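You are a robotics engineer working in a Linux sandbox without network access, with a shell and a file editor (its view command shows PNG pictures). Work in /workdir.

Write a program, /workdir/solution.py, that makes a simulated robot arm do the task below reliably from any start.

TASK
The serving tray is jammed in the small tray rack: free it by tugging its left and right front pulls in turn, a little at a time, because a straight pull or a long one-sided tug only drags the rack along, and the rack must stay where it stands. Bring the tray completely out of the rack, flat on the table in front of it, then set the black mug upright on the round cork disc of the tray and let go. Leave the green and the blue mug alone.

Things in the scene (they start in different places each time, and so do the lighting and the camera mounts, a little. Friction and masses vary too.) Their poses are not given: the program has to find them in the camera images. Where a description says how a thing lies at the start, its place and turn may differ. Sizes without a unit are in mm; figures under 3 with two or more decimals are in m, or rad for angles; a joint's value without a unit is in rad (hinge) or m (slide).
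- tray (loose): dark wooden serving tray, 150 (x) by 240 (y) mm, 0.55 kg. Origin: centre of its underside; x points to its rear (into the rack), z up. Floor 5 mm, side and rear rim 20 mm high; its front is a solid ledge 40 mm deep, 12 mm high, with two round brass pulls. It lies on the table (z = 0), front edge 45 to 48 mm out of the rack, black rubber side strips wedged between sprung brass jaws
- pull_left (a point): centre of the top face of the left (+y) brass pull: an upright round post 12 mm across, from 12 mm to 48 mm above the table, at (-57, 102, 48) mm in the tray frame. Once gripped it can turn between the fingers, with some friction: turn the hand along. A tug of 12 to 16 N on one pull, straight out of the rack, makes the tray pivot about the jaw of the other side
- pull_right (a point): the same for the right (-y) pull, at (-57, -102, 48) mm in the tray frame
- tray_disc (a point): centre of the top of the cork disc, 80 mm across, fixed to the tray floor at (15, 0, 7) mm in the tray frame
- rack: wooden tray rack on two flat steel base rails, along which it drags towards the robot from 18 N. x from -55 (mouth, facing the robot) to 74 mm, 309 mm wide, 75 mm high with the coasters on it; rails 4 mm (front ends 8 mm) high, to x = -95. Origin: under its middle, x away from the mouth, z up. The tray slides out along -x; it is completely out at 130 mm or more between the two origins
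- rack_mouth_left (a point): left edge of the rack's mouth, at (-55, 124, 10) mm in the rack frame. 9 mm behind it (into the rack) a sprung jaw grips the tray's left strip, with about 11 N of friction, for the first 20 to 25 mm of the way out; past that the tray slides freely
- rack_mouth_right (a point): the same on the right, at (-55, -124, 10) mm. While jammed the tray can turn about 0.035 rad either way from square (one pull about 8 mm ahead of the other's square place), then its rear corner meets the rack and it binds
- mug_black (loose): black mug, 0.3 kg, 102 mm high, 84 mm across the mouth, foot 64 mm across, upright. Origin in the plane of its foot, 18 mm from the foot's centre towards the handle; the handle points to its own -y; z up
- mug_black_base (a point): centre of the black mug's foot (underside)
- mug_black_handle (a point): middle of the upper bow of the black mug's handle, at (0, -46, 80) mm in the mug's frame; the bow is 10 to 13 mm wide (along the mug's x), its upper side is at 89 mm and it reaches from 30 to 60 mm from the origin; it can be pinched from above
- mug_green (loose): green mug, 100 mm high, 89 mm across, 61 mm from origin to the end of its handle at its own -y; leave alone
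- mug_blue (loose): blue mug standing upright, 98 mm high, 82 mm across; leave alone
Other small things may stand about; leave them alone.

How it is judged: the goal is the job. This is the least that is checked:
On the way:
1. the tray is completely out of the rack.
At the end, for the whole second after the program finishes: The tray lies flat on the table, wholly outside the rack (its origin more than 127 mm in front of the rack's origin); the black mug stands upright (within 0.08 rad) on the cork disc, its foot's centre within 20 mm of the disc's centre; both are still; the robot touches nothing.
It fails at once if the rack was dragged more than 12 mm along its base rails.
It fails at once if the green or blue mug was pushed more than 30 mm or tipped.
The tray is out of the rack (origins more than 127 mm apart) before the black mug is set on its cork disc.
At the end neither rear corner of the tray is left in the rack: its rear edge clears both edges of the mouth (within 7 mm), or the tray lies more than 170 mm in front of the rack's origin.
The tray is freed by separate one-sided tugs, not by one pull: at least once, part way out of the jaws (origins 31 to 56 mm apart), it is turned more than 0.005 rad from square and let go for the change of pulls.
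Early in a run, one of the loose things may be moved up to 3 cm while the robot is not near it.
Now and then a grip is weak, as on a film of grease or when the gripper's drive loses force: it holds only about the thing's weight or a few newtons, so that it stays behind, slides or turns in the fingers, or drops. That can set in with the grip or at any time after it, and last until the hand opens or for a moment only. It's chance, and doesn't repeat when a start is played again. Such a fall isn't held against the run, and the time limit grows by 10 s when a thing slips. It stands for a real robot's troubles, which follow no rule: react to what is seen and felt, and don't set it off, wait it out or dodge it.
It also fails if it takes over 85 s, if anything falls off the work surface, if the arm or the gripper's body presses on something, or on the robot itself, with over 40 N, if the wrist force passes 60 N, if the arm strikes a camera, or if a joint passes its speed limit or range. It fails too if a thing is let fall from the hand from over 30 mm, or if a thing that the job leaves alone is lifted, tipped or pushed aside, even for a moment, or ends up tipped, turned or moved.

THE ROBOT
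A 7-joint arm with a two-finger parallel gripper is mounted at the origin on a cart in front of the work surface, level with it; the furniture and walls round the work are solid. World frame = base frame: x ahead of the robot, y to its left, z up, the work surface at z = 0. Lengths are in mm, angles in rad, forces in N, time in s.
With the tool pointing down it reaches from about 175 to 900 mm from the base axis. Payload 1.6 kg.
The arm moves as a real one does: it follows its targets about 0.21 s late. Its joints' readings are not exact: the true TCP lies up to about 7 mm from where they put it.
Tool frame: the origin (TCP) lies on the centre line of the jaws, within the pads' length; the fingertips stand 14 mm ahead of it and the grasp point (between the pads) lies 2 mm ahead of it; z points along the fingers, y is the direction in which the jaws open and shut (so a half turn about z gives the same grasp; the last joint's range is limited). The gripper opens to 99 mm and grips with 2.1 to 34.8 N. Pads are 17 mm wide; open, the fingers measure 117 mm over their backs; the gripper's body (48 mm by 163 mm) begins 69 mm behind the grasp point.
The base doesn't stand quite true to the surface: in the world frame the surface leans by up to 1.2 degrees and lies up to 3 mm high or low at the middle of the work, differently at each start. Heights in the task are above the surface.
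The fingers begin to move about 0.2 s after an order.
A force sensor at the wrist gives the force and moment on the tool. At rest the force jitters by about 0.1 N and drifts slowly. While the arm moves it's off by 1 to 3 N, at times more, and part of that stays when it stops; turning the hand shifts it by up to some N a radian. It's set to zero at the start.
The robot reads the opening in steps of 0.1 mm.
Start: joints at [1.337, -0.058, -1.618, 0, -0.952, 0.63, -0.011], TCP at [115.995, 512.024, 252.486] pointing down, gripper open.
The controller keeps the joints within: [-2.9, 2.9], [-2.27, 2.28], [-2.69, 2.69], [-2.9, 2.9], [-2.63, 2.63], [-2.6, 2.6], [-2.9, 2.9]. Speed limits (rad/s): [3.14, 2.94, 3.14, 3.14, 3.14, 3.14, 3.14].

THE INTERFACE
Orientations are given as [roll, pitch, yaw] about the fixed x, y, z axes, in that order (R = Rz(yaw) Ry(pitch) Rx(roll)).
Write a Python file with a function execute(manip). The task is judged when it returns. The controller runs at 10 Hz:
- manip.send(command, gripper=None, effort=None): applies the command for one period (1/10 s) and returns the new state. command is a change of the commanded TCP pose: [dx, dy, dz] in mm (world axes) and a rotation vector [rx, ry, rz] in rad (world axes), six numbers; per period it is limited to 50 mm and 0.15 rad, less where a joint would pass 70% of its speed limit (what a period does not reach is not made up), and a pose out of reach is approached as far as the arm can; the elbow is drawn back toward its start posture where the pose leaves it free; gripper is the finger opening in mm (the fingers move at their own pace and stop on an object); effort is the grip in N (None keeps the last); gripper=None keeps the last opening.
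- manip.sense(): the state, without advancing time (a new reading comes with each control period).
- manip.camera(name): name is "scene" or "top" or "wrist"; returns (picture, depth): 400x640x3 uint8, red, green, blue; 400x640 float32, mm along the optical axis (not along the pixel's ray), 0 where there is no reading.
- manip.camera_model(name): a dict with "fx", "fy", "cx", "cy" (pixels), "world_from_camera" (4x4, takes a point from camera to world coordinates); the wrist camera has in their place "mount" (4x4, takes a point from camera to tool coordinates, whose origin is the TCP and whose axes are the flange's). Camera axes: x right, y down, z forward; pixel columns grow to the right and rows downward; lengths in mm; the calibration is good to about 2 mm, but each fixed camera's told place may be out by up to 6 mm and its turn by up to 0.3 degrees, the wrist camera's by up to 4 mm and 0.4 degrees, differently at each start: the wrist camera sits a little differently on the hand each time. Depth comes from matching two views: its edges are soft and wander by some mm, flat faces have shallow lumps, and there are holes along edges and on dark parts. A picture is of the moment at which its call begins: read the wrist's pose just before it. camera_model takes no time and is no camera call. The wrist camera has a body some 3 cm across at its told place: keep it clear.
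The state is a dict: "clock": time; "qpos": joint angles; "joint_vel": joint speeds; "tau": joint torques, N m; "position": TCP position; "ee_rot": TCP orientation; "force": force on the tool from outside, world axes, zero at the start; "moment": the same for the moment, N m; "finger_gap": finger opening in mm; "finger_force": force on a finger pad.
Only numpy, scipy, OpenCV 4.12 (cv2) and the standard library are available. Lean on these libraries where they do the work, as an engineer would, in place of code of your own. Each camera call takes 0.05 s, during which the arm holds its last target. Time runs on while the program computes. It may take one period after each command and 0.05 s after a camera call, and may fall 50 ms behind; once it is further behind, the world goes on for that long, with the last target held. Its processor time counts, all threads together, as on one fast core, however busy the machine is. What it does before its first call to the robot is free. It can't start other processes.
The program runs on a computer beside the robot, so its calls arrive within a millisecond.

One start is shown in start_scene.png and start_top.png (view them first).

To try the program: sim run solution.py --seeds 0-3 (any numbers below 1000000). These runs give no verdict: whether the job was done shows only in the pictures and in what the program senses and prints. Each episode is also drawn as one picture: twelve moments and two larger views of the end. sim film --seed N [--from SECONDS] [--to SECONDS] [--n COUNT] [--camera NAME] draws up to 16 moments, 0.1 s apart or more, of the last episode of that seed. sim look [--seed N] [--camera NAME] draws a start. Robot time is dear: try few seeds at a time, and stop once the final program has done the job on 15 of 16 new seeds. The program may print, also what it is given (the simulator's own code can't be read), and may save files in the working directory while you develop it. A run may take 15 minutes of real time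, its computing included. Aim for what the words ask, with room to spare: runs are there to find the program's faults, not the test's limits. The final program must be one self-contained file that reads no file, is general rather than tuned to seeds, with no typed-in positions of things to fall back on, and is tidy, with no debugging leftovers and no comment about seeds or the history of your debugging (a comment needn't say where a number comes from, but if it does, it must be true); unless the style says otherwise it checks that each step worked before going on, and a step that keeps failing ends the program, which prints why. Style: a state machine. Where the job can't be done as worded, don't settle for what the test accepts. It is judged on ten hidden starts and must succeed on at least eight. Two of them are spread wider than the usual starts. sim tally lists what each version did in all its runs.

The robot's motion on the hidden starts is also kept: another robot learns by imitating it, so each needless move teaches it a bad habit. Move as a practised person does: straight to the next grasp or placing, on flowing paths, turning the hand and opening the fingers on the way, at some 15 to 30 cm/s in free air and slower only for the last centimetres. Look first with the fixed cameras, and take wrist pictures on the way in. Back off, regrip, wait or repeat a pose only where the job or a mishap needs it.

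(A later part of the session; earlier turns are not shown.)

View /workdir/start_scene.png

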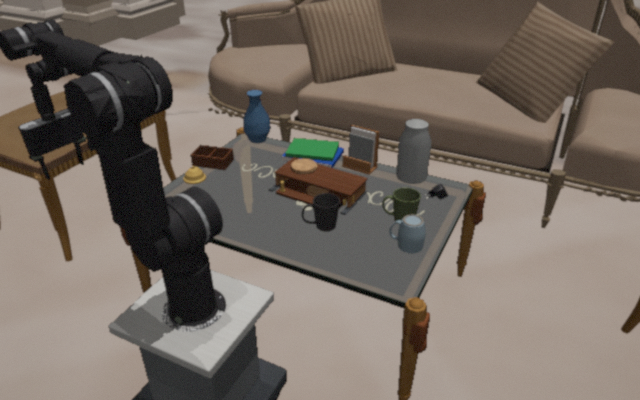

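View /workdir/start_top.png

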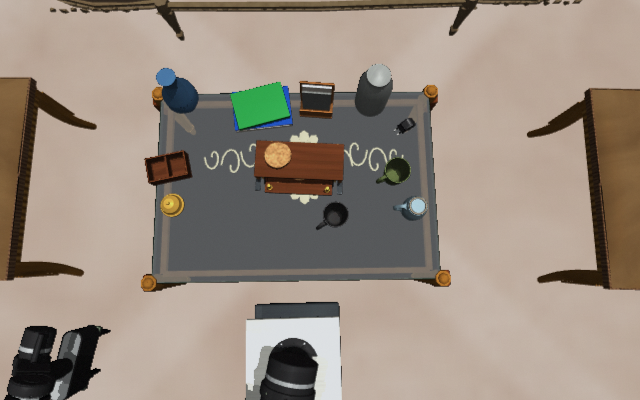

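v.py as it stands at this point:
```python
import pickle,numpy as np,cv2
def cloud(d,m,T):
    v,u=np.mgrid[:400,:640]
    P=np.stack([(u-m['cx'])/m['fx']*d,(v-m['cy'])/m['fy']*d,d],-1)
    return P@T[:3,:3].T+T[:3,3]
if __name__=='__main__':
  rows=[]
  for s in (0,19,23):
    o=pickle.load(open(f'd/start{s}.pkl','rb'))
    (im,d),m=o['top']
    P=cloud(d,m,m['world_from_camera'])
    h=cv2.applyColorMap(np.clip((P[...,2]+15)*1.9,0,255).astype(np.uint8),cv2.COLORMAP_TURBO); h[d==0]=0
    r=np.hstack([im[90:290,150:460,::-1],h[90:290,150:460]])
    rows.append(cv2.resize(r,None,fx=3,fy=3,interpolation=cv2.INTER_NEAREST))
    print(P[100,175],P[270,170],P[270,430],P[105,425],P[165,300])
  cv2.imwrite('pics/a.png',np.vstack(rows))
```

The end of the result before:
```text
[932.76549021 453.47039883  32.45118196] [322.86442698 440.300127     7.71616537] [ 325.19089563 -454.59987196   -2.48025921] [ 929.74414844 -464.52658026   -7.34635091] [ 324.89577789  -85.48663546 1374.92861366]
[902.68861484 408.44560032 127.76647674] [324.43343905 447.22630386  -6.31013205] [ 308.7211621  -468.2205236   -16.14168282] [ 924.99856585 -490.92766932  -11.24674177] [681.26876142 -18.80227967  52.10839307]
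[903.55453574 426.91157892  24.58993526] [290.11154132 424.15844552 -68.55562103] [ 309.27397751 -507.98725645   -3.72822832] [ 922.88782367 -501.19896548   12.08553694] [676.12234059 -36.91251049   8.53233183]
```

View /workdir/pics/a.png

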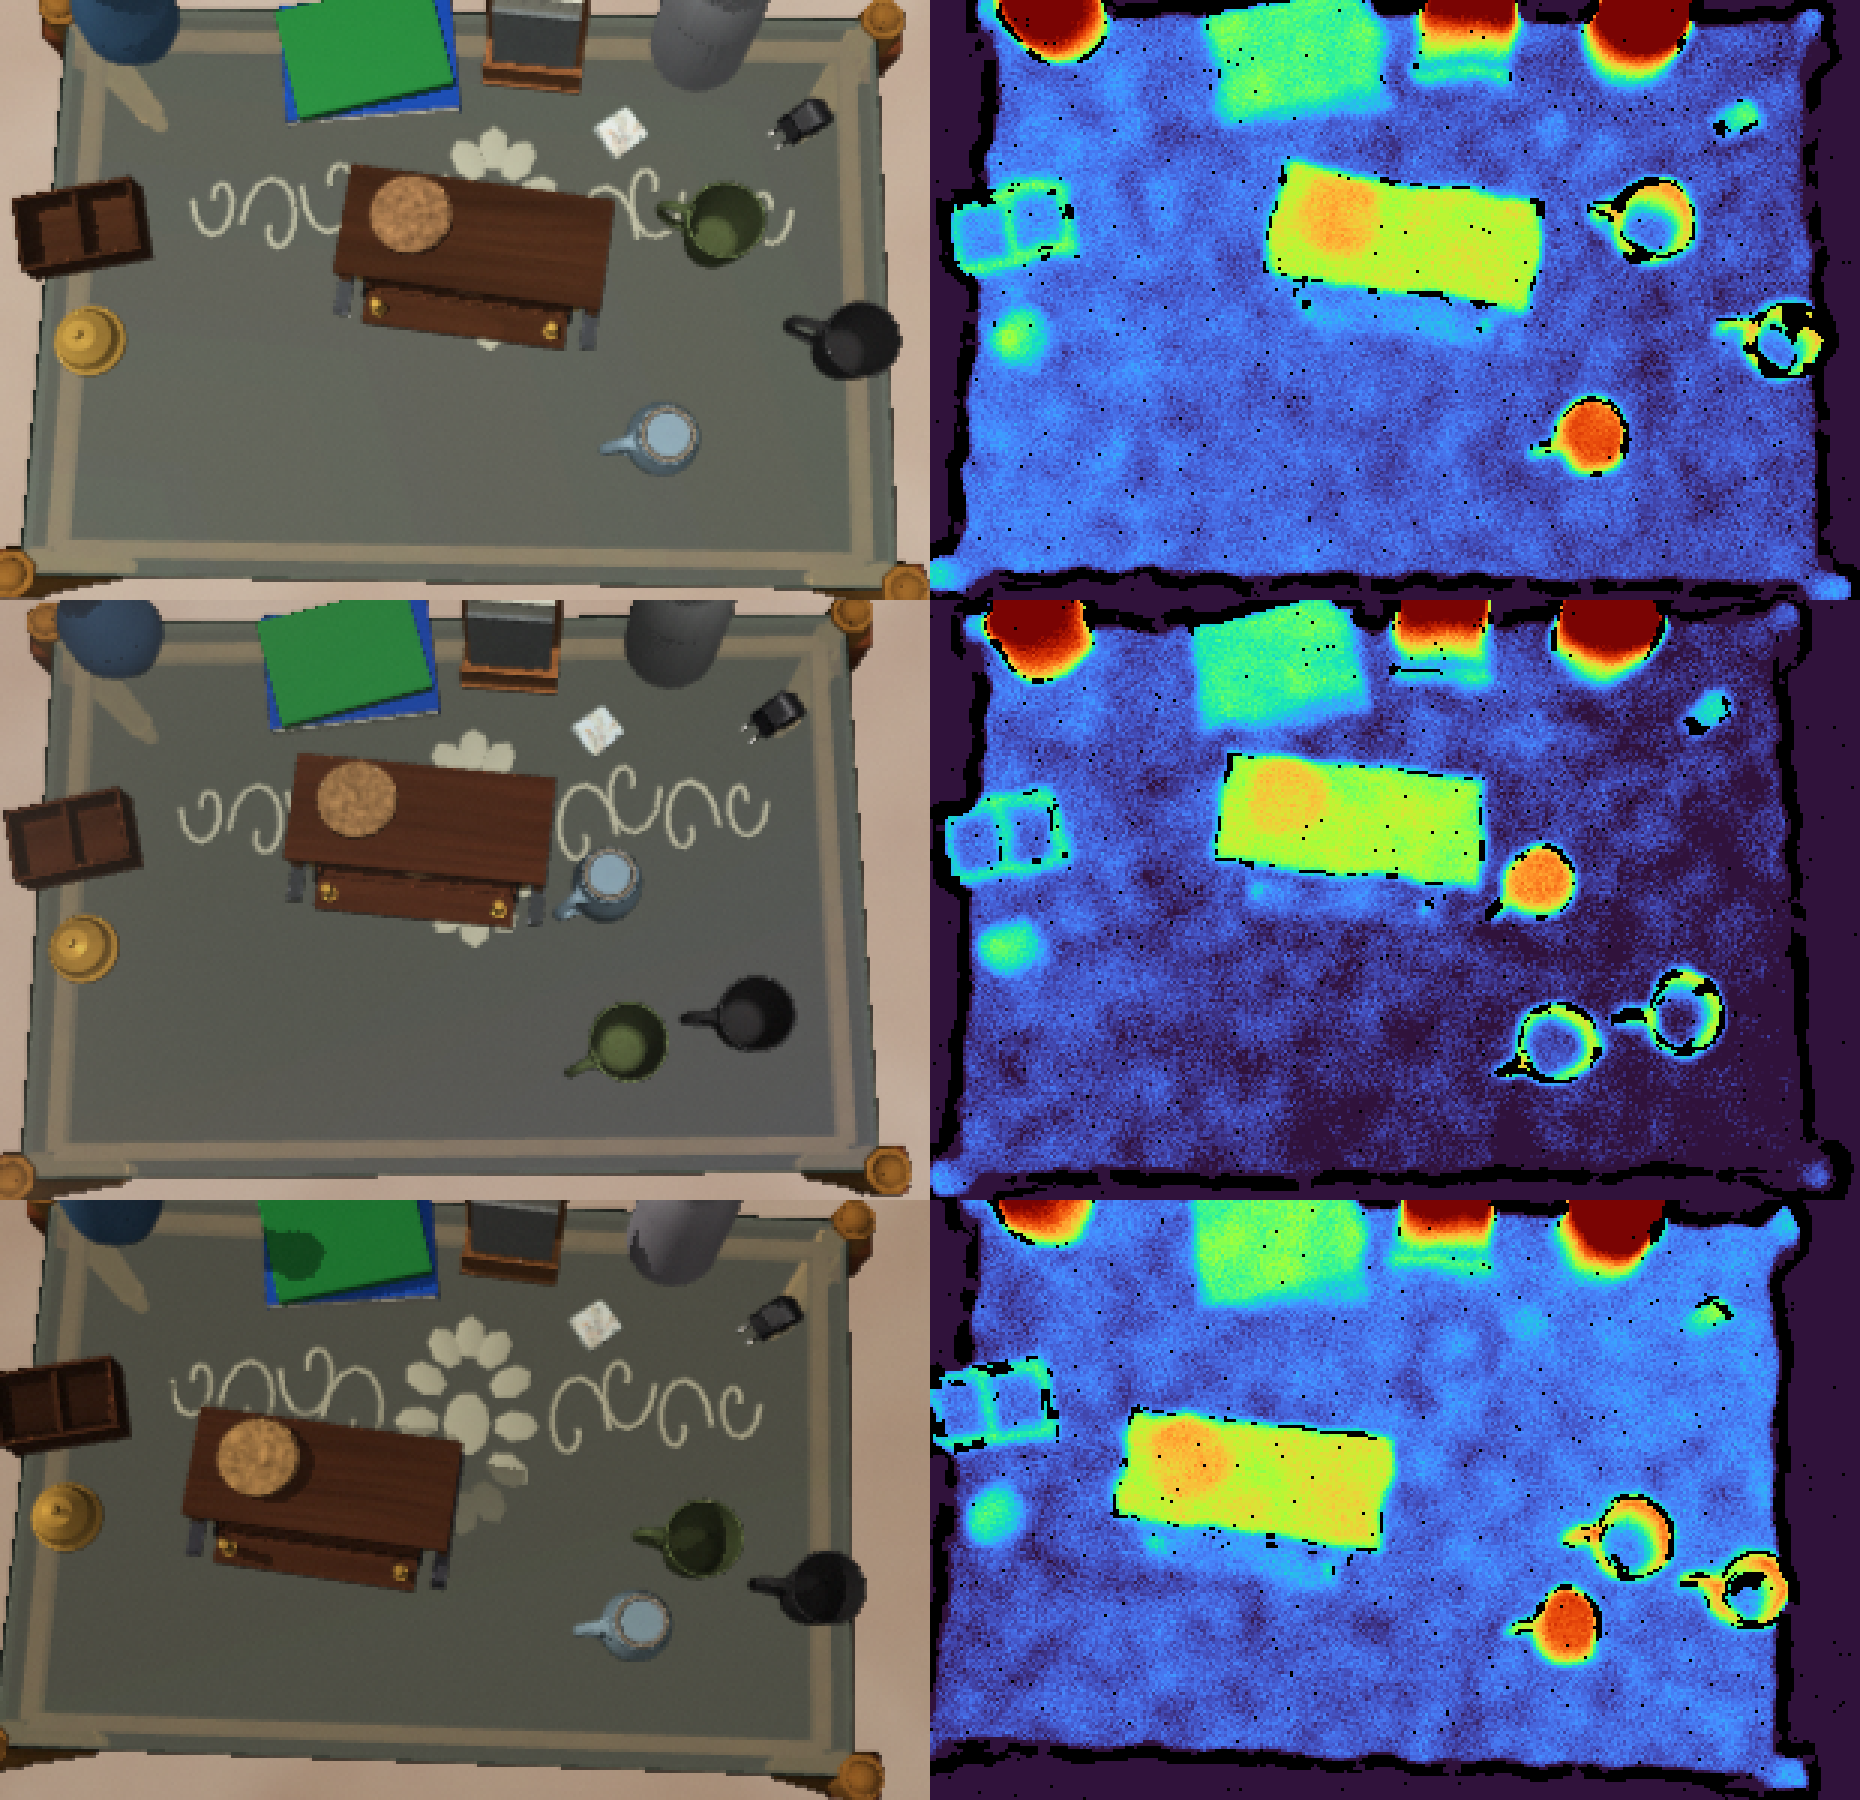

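```bash
cd /workdir; cat > ex1.py <<'E'
import numpy as np, pickle, cv2
from scipy.spatial.transform import Rotation as Rot
np.set_printoptions(precision=2,suppress=True,linewidth=200)
def cloud(d,m,T):
    v,u=np.mgrid[:400,:640]
    P=np.stack([(u-m['cx'])/m['fx']*d,(v-m['cy'])/m['fy']*d,d],-1)
    return P@T[:3,:3].T+T[:3,3]
def execute(m):
    s=m.sense(); cmd=np.r_[s['position'],s['ee_rot'][2]]; out=[]; log=[]
    mod=m.camera_model('top'); T=mod['world_from_camera']
    def px(u,v,z):
        r=T[:3,:3]@[(u-mod['cx'])/mod['fx'],(v-mod['cy'])/mod['fy'],1]; return T[:3,3]+r*(z-T[2,3])/r[2]
    def snap(n='wrist'):
        s=m.sense(); out.append((n,s,m.camera(n),m.camera_model(n)))
    def go(p,n,g=None,shots=()):
        nonlocal cmd
        a=cmd.copy(); p=np.array(p,float)
        for i in range(1,n+5):
            t=min(1,i/n); q=a+(p-a)*t*t*(3-2*t); d=q-cmd; cmd=q
            s=m.send([*d[:3],0,0,d[3]],gripper=g); log.append((cmd,s))
            if i in shots: snap()
        print(cmd,s['position'],s['ee_rot'],s['qpos'],s['force']); snap()
    L=px(150+376/3-.5,90+305/3-.5,48); R=px(150+551/3-.5,90+328/3-.5,48); M=px(150+860/3-.5,90+338/3-.5,100)
    c=(L+R)/2; yaw=-np.pi-0.13
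    go([c[0]-20,c[1]+30,170,yaw],30,40,(22,26))
    go([L[0],L[1],110,yaw],10)
    go([L[0],L[1],80,yaw],6); snap('top'); snap('scene')
    go([R[0],R[1],80,yaw],12,shots=(8,11))
    go([R[0],R[1],200,yaw],10,99)
    go([M[0],M[1],200,yaw],14,shots=(10,))
    go([M[0],M[1],140,yaw],8)
    pickle.dump((out,log),open('/workdir/d/ex1.pkl','wb'))
E
sim run ex1.py --seeds 0; cat > v2.py <<'E'
import pickle,numpy as np,cv2
from v import cloud
from scipy.spatial.transform import Rotation as Rot
out,log=pickle.load(open('d/ex1.pkl','rb'))
A=[];B=[]
for n,s,(im,d),m in out:
    if n=='wrist':
        T=np.eye(4);T[:3,:3]=Rot.from_euler('xyz',s['ee_rot']).as_matrix();T[:3,3]=s['position'];T=T@m['mount']
    else: T=m['world_from_camera']
    P=cloud(d,m,T)
    h=cv2.applyColorMap(np.clip((P[...,2]+15)*1.9,0,255).astype(np.uint8),cv2.COLORMAP_TURBO); h[d==0]=0
    A.append(im[...,::-1]);B.append(h)
for X,f in((A,'a'),(B,'b')):
    while len(X)%3:X.append(X[0]*0)
    cv2.imwrite(f'pics/{f}.png',np.vstack([np.hstack(X[i:i+3]) for i in range(0,len(X),3)]))
np.set_printoptions(precision=2,suppress=True,linewidth=200)
for c,s in log[:75]: print(round(s['clock'],2),c,s['position']-c[:3],s['force'],s['finger_gap'])
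E
python3 v2.py
```

View /workdir/pics/a.png

View /workdir/pics/b.png

```text
seed 0: ran (13.85 s, 0.05 s of it while the program computed)
  peaks (forces smoothed over 0.04 s; joint_speed as a share of its limit): {'wrist_N': 0.79, 'joint_speed': 0.25}
  printed:
    [558.22   9.88 170.    -3.27] [557.92  10.54 170.5 ] [3.14 0.   3.01] [ 0.01  0.07 -1.65  0.   -0.86  0.55  0.14] [ 0.77 -1.09 -0.16]
    [591.54  80.31 110.    -3.27] [591.64  79.96 110.93] [3.14 0.   3.01] [ 0.12  0.22 -1.61  0.   -0.79  0.52  0.25] [ 0.99 -1.37 -0.22]
    [591.54  80.31  80.    -3.27] [591.8   80.42  80.62] [3.14 0.   3.01] [ 0.13  0.25 -1.63 -0.   -0.77  0.49  0.26] [ 1.31 -1.27  0.09]
    [ 564.9  -120.56   80.     -3.27] [ 564.85 -119.72   79.96] [-3.14 -0.    3.01] [-0.22  0.21 -1.69 -0.   -0.78  0.47 -0.09] [ 1.4  -1.02 -0.13]
    [ 564.9  -120.56  200.     -3.27] [ 564.6  -120.39  198.71] [ 3.14 -0.    3.01] [-0.22  0.1  -1.56  0.   -0.87  0.6  -0.09] [ 0.91 -1.59 -0.18]
    [ 544.71 -457.2   200.     -3.27] [ 544.99 -455.77  200.78] [-3.14  0.    3.01] [-0.71  0.44 -1.19  0.   -0.76  0.75 -0.58] [ 0.48 -1.07 -0.62]
    [ 544.71 -457.2   140.     -3.27] [ 544.95 -457.3   140.9 ] [-3.14  0.    3.01] [-0.71  0.48 -1.25 -0.   -0.73  0.69 -0.58] [ 0.54 -1.14  0.21]
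seed 0 drawn, picture: /workdir/pics/film_25_0.png
1 run
0.1 [117.39 510.3  252.19  -1.8 ] [-1.45  1.64  0.29] [-0.04 -0.04  0.02] 99.134
0.2 [121.59 505.54 251.41  -1.81] [-5.22  6.23  1.39] [-0.68  0.62  0.21] 99.134
0.3 [128.33 497.88 250.15  -1.83] [-9.79 11.77  2.24] [-0.76  0.26  0.51] 82.49
0.4 [137.44 487.54 248.45  -1.87] [-14.54  16.83   2.73] [-1.38  0.3   0.79] 56.794
0.5 [148.71 474.75 246.35  -1.9 ] [-18.97  21.85   3.51] [-0.46  0.51  0.47] 42.194
0.6 [161.95 459.72 243.88  -1.95] [-23.05  26.64   4.46] [-1.42  0.23 -0.17] 40.296
0.7 [176.95 442.69 241.09  -2.  ] [-26.77  31.08   5.34] [-1.56  0.22  0.06] 40.004
0.8 [193.53 423.87 238.    -2.05] [-30.18  35.16   6.13] [-0.98  0.67 -1.2 ] 40.004
0.9 [211.48 403.49 234.65  -2.11] [-33.23  38.83   6.82] [-1.15 -0.88 -0.75] 40.004
1.0 [230.61 381.77 231.08  -2.18] [-35.89  42.06   7.44] [ 0.45  0.58 -1.26] 40.004
1.1 [250.73 358.94 227.33  -2.24] [-38.15  44.86   7.99] [ 0.32  0.03 -0.56] 40.004
1.2 [271.63 335.21 223.43  -2.31] [-40.04  47.2    8.42] [ 1.84  1.76 -0.74] 40.004
1.3 [293.12 310.82 219.43  -2.39] [-41.54  49.09   8.76] [-2.12 -0.35 -0.56] 40.004
1.4 [315.   285.97 215.35  -2.46] [-42.66  50.55   9.05] [ 0.4   2.58 -0.99] 40.004
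1.5 [337.08 260.91 211.23  -2.53] [-43.42  51.55   9.22] [ 1.38  1.73 -0.12] 40.004
1.6 [359.17 235.84 207.11  -2.61] [-44.09  51.82   9.26] [0.75 1.43 0.91] 40.004
1.7 [381.05 211.   203.03  -2.68] [-44.26  51.79   9.49] [ 0.57 -0.07 -0.25] 40.004
1.8 [402.54 186.6  199.03  -2.75] [-44.02  51.33   9.35] [-0.73  0.7  -0.66] 40.004
1.9 [423.44 162.88 195.13  -2.82] [-43.7   50.22   8.74] [ 1.73 -1.21 -0.05] 40.004
2.0 [443.56 140.04 191.38  -2.89] [-42.6   48.85   8.5 ] [ 1.14 -0.88  0.28] 40.004
2.1 [462.69 118.32 187.81  -2.95] [-40.97  47.01   8.22] [ 0.4  -0.56  1.5 ] 40.004
2.2 [480.64  97.94 184.46  -3.01] [-38.92  44.64   7.8 ] [-1.08 -1.69  0.34] 40.004
2.35 [497.22  79.13 181.37  -3.07] [-29.54  33.28   5.48] [ 1.44 -0.9  -1.12] 40.004
2.45 [512.22  62.09 178.58  -3.12] [-31.17  34.28   5.62] [ 0.58  0.36 -0.68] 40.004
2.55 [525.46  47.07 176.11  -3.16] [-29.73  32.88   5.94] [ 0.67 -0.99  0.06] 40.004
2.65 [536.73  34.28 174.01  -3.2 ] [-26.74  29.5    5.4 ] [ 1.62 -1.37  0.28] 40.004
2.8 [545.83  23.94 172.31  -3.23] [-18.15  19.55   3.12] [ 2.26 -1.46 -1.68] 40.004
2.9 [552.58  16.28 171.05  -3.25] [-16.44  17.84   2.8 ] [ 1.53 -2.05  0.38] 40.004
3.0 [556.78  11.52 170.27  -3.27] [-12.39  14.09   2.64] [ 0.19 -3.11  0.48] 40.004
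3.1 [558.22   9.88 170.    -3.27] [-7.35  8.67  1.64] [ 2.01 -0.39  0.36] 40.004
3.2 [558.22   9.88 170.    -3.27] [-3.42  4.04  0.45] [ 0.83 -2.05 -0.23] 40.004
3.3 [558.22   9.88 170.    -3.27] [-1.55  1.8   0.03] [ 1.06 -1.65 -0.2 ] 40.004
3.4 [558.22   9.88 170.    -3.27] [-0.72  0.97  0.25] [ 0.61 -1.6   0.17] 40.004
3.5 [558.22   9.88 170.    -3.27] [-0.3   0.66  0.5 ] [ 0.77 -1.09 -0.16] 40.004
3.65 [559.15  11.85 168.32  -3.27] [-0.99 -1.53  2.05] [ 0.47 -1.23 -0.24] 40.004
3.75 [561.68  17.2  163.76  -3.27] [-3.16 -6.72  5.97] [ 0.62 -1.43 -0.27] 40.004
3.85 [565.42  25.09 157.04  -3.27] [ -5.41 -12.16  10.53] [ 1.43 -1.99  0.41] 40.004
3.95 [569.95  34.67 148.88  -3.27] [ -7.31 -16.39  14.2 ] [ 0.74 -1.1  -0.31] 40.004
4.05 [574.88  45.1  140.    -3.27] [ -8.74 -19.13  16.4 ] [ 1.16 -1.63  0.39] 40.004
4.15 [579.81  55.52 131.12  -3.27] [ -9.48 -20.33  17.2 ] [ 1.45 -2.73 -0.42] 40.004
4.25 [584.34  65.1  122.96  -3.27] [ -9.42 -19.95  16.7 ] [ 1.2  -2.78  0.82] 40.004
4.35 [588.08  72.99 116.24  -3.27] [ -8.54 -17.93  14.91] [ 1.07 -2.3  -1.35] 40.004
4.45 [590.61  78.34 111.68  -3.27] [ -6.87 -14.24  11.71] [ 1.75 -0.69 -1.13] 40.004
4.55 [591.54  80.31 110.    -3.27] [-4.4  -8.86  7.06] [ 1.96 -0.25 -1.04] 40.004
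4.65 [591.54  80.31 110.    -3.27] [-2.16 -3.96  2.87] [ 1.34 -1.44 -0.63] 40.004
4.75 [591.54  80.31 110.    -3.27] [-0.94 -1.58  1.08] [ 0.72 -1.88  0.16] 40.004
4.85 [591.54  80.31 110.    -3.27] [-0.26 -0.7   0.84] [ 1.   -1.78 -0.32] 40.004
4.95 [591.54  80.31 110.    -3.27] [ 0.1  -0.35  0.93] [ 0.99 -1.37 -0.22] 40.004
5.1 [591.54  80.31 107.78  -3.27] [ 0.18 -0.14  2.81] [ 0.55 -1.48 -0.44] 40.004
5.2 [591.54  80.31 102.22  -3.27] [0.58 0.01 7.7 ] [ 0.71 -2.15 -0.22] 40.004
5.3 [591.54  80.31  95.    -3.27] [ 1.1   0.14 12.4 ] [ 1.51 -1.86 -0.07] 40.004
5.4 [591.54  80.31  87.78  -3.27] [ 0.7   0.15 14.09] [ 0.4 -0.7 -0.9] 40.004
5.5 [591.54  80.31  82.22  -3.27] [ 0.13  0.09 12.58] [ 0.25 -2.12  0.12] 40.004
5.6 [591.54  80.31  80.    -3.27] [-0.24  0.05  8.08] [ 0.72 -1.17  0.32] 40.004
5.7 [591.54  80.31  80.    -3.27] [-0.44  0.01  3.26] [ 1.03 -1.88  0.09] 40.004
5.8 [591.54  80.31  80.    -3.27] [-0.32  0.02  1.05] [ 1.27 -1.43 -0.1 ] 40.004
5.9 [591.54  80.31  80.    -3.27] [0.06 0.07 0.66] [ 1.13 -1.63  0.12] 40.004
6.0 [591.54  80.31  80.    -3.27] [0.26 0.11 0.62] [ 1.31 -1.27  0.09] 40.004
6.25 [591.02  76.36  80.    -3.27] [0.69 4.04 0.27] [ 1.01 -1.41 -0.1 ] 40.004
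6.35 [589.57  65.44  80.    -3.27] [ 1.89 14.03 -0.16] [ 0.91 -0.97  0.34] 40.004
6.45 [587.38  48.93  80.    -3.27] [ 3.5  25.07 -0.58] [ 1.06 -0.39 -0.43] 40.004
6.55 [584.63  28.24  80.    -3.27] [ 4.7  34.61 -0.52] [-0.64 -2.17 -0.63] 40.004
6.65 [581.52   4.76  80.    -3.27] [ 5.85 41.86 -0.16] [ 2.39 -1.39 -0.33] 40.004
6.75 [578.22 -20.12  80.    -3.27] [ 6.75 46.69  0.17] [ 0.99 -1.81  0.02] 40.004
6.85 [574.92 -45.    80.    -3.27] [ 7.21 48.98  0.32] [ 2.74 -1.54  1.5 ] 40.004
6.95 [571.8  -68.48  80.    -3.27] [ 7.21 48.51  0.4 ] [ 0.5  -1.38  0.82] 40.004
7.1 [569.06 -89.17  80.    -3.27] [ 5.37 35.77  0.43] [ 1.42 -1.07  1.14] 40.004
7.2 [ 566.87 -105.68   80.     -3.27] [ 5.1  34.76  0.42] [ 0.36 -1.26  0.27] 40.004
7.3 [ 565.42 -116.6    80.     -3.27] [ 4.07 28.37  0.39] [ 0.78 -1.79 -0.64] 40.004
7.45 [ 564.9  -120.56   80.     -3.27] [ 1.49 12.48  0.08] [ 0.51 -0.63 -0.27] 40.004
7.55 [ 564.9  -120.56   80.     -3.27] [ 0.66  5.78 -0.01] [ 1.78 -1.12 -0.32] 40.004
7.65 [ 564.9  -120.56   80.     -3.27] [ 0.18  2.53 -0.1 ] [ 0.77 -1.49 -0.37] 40.004
7.75 [ 564.9  -120.56   80.     -3.27] [-0.    1.31 -0.09] [ 0.95 -0.98 -0.21] 40.004
7.85 [ 564.9  -120.56   80.     -3.27] [-0.05  0.83 -0.04] [ 1.4  -1.02 -0.13] 40.004
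8.0 [ 564.9  -120.56   83.36   -3.27] [-0.07  0.44 -3.31] [ 1.13 -1.12 -0.24] 40.004
```

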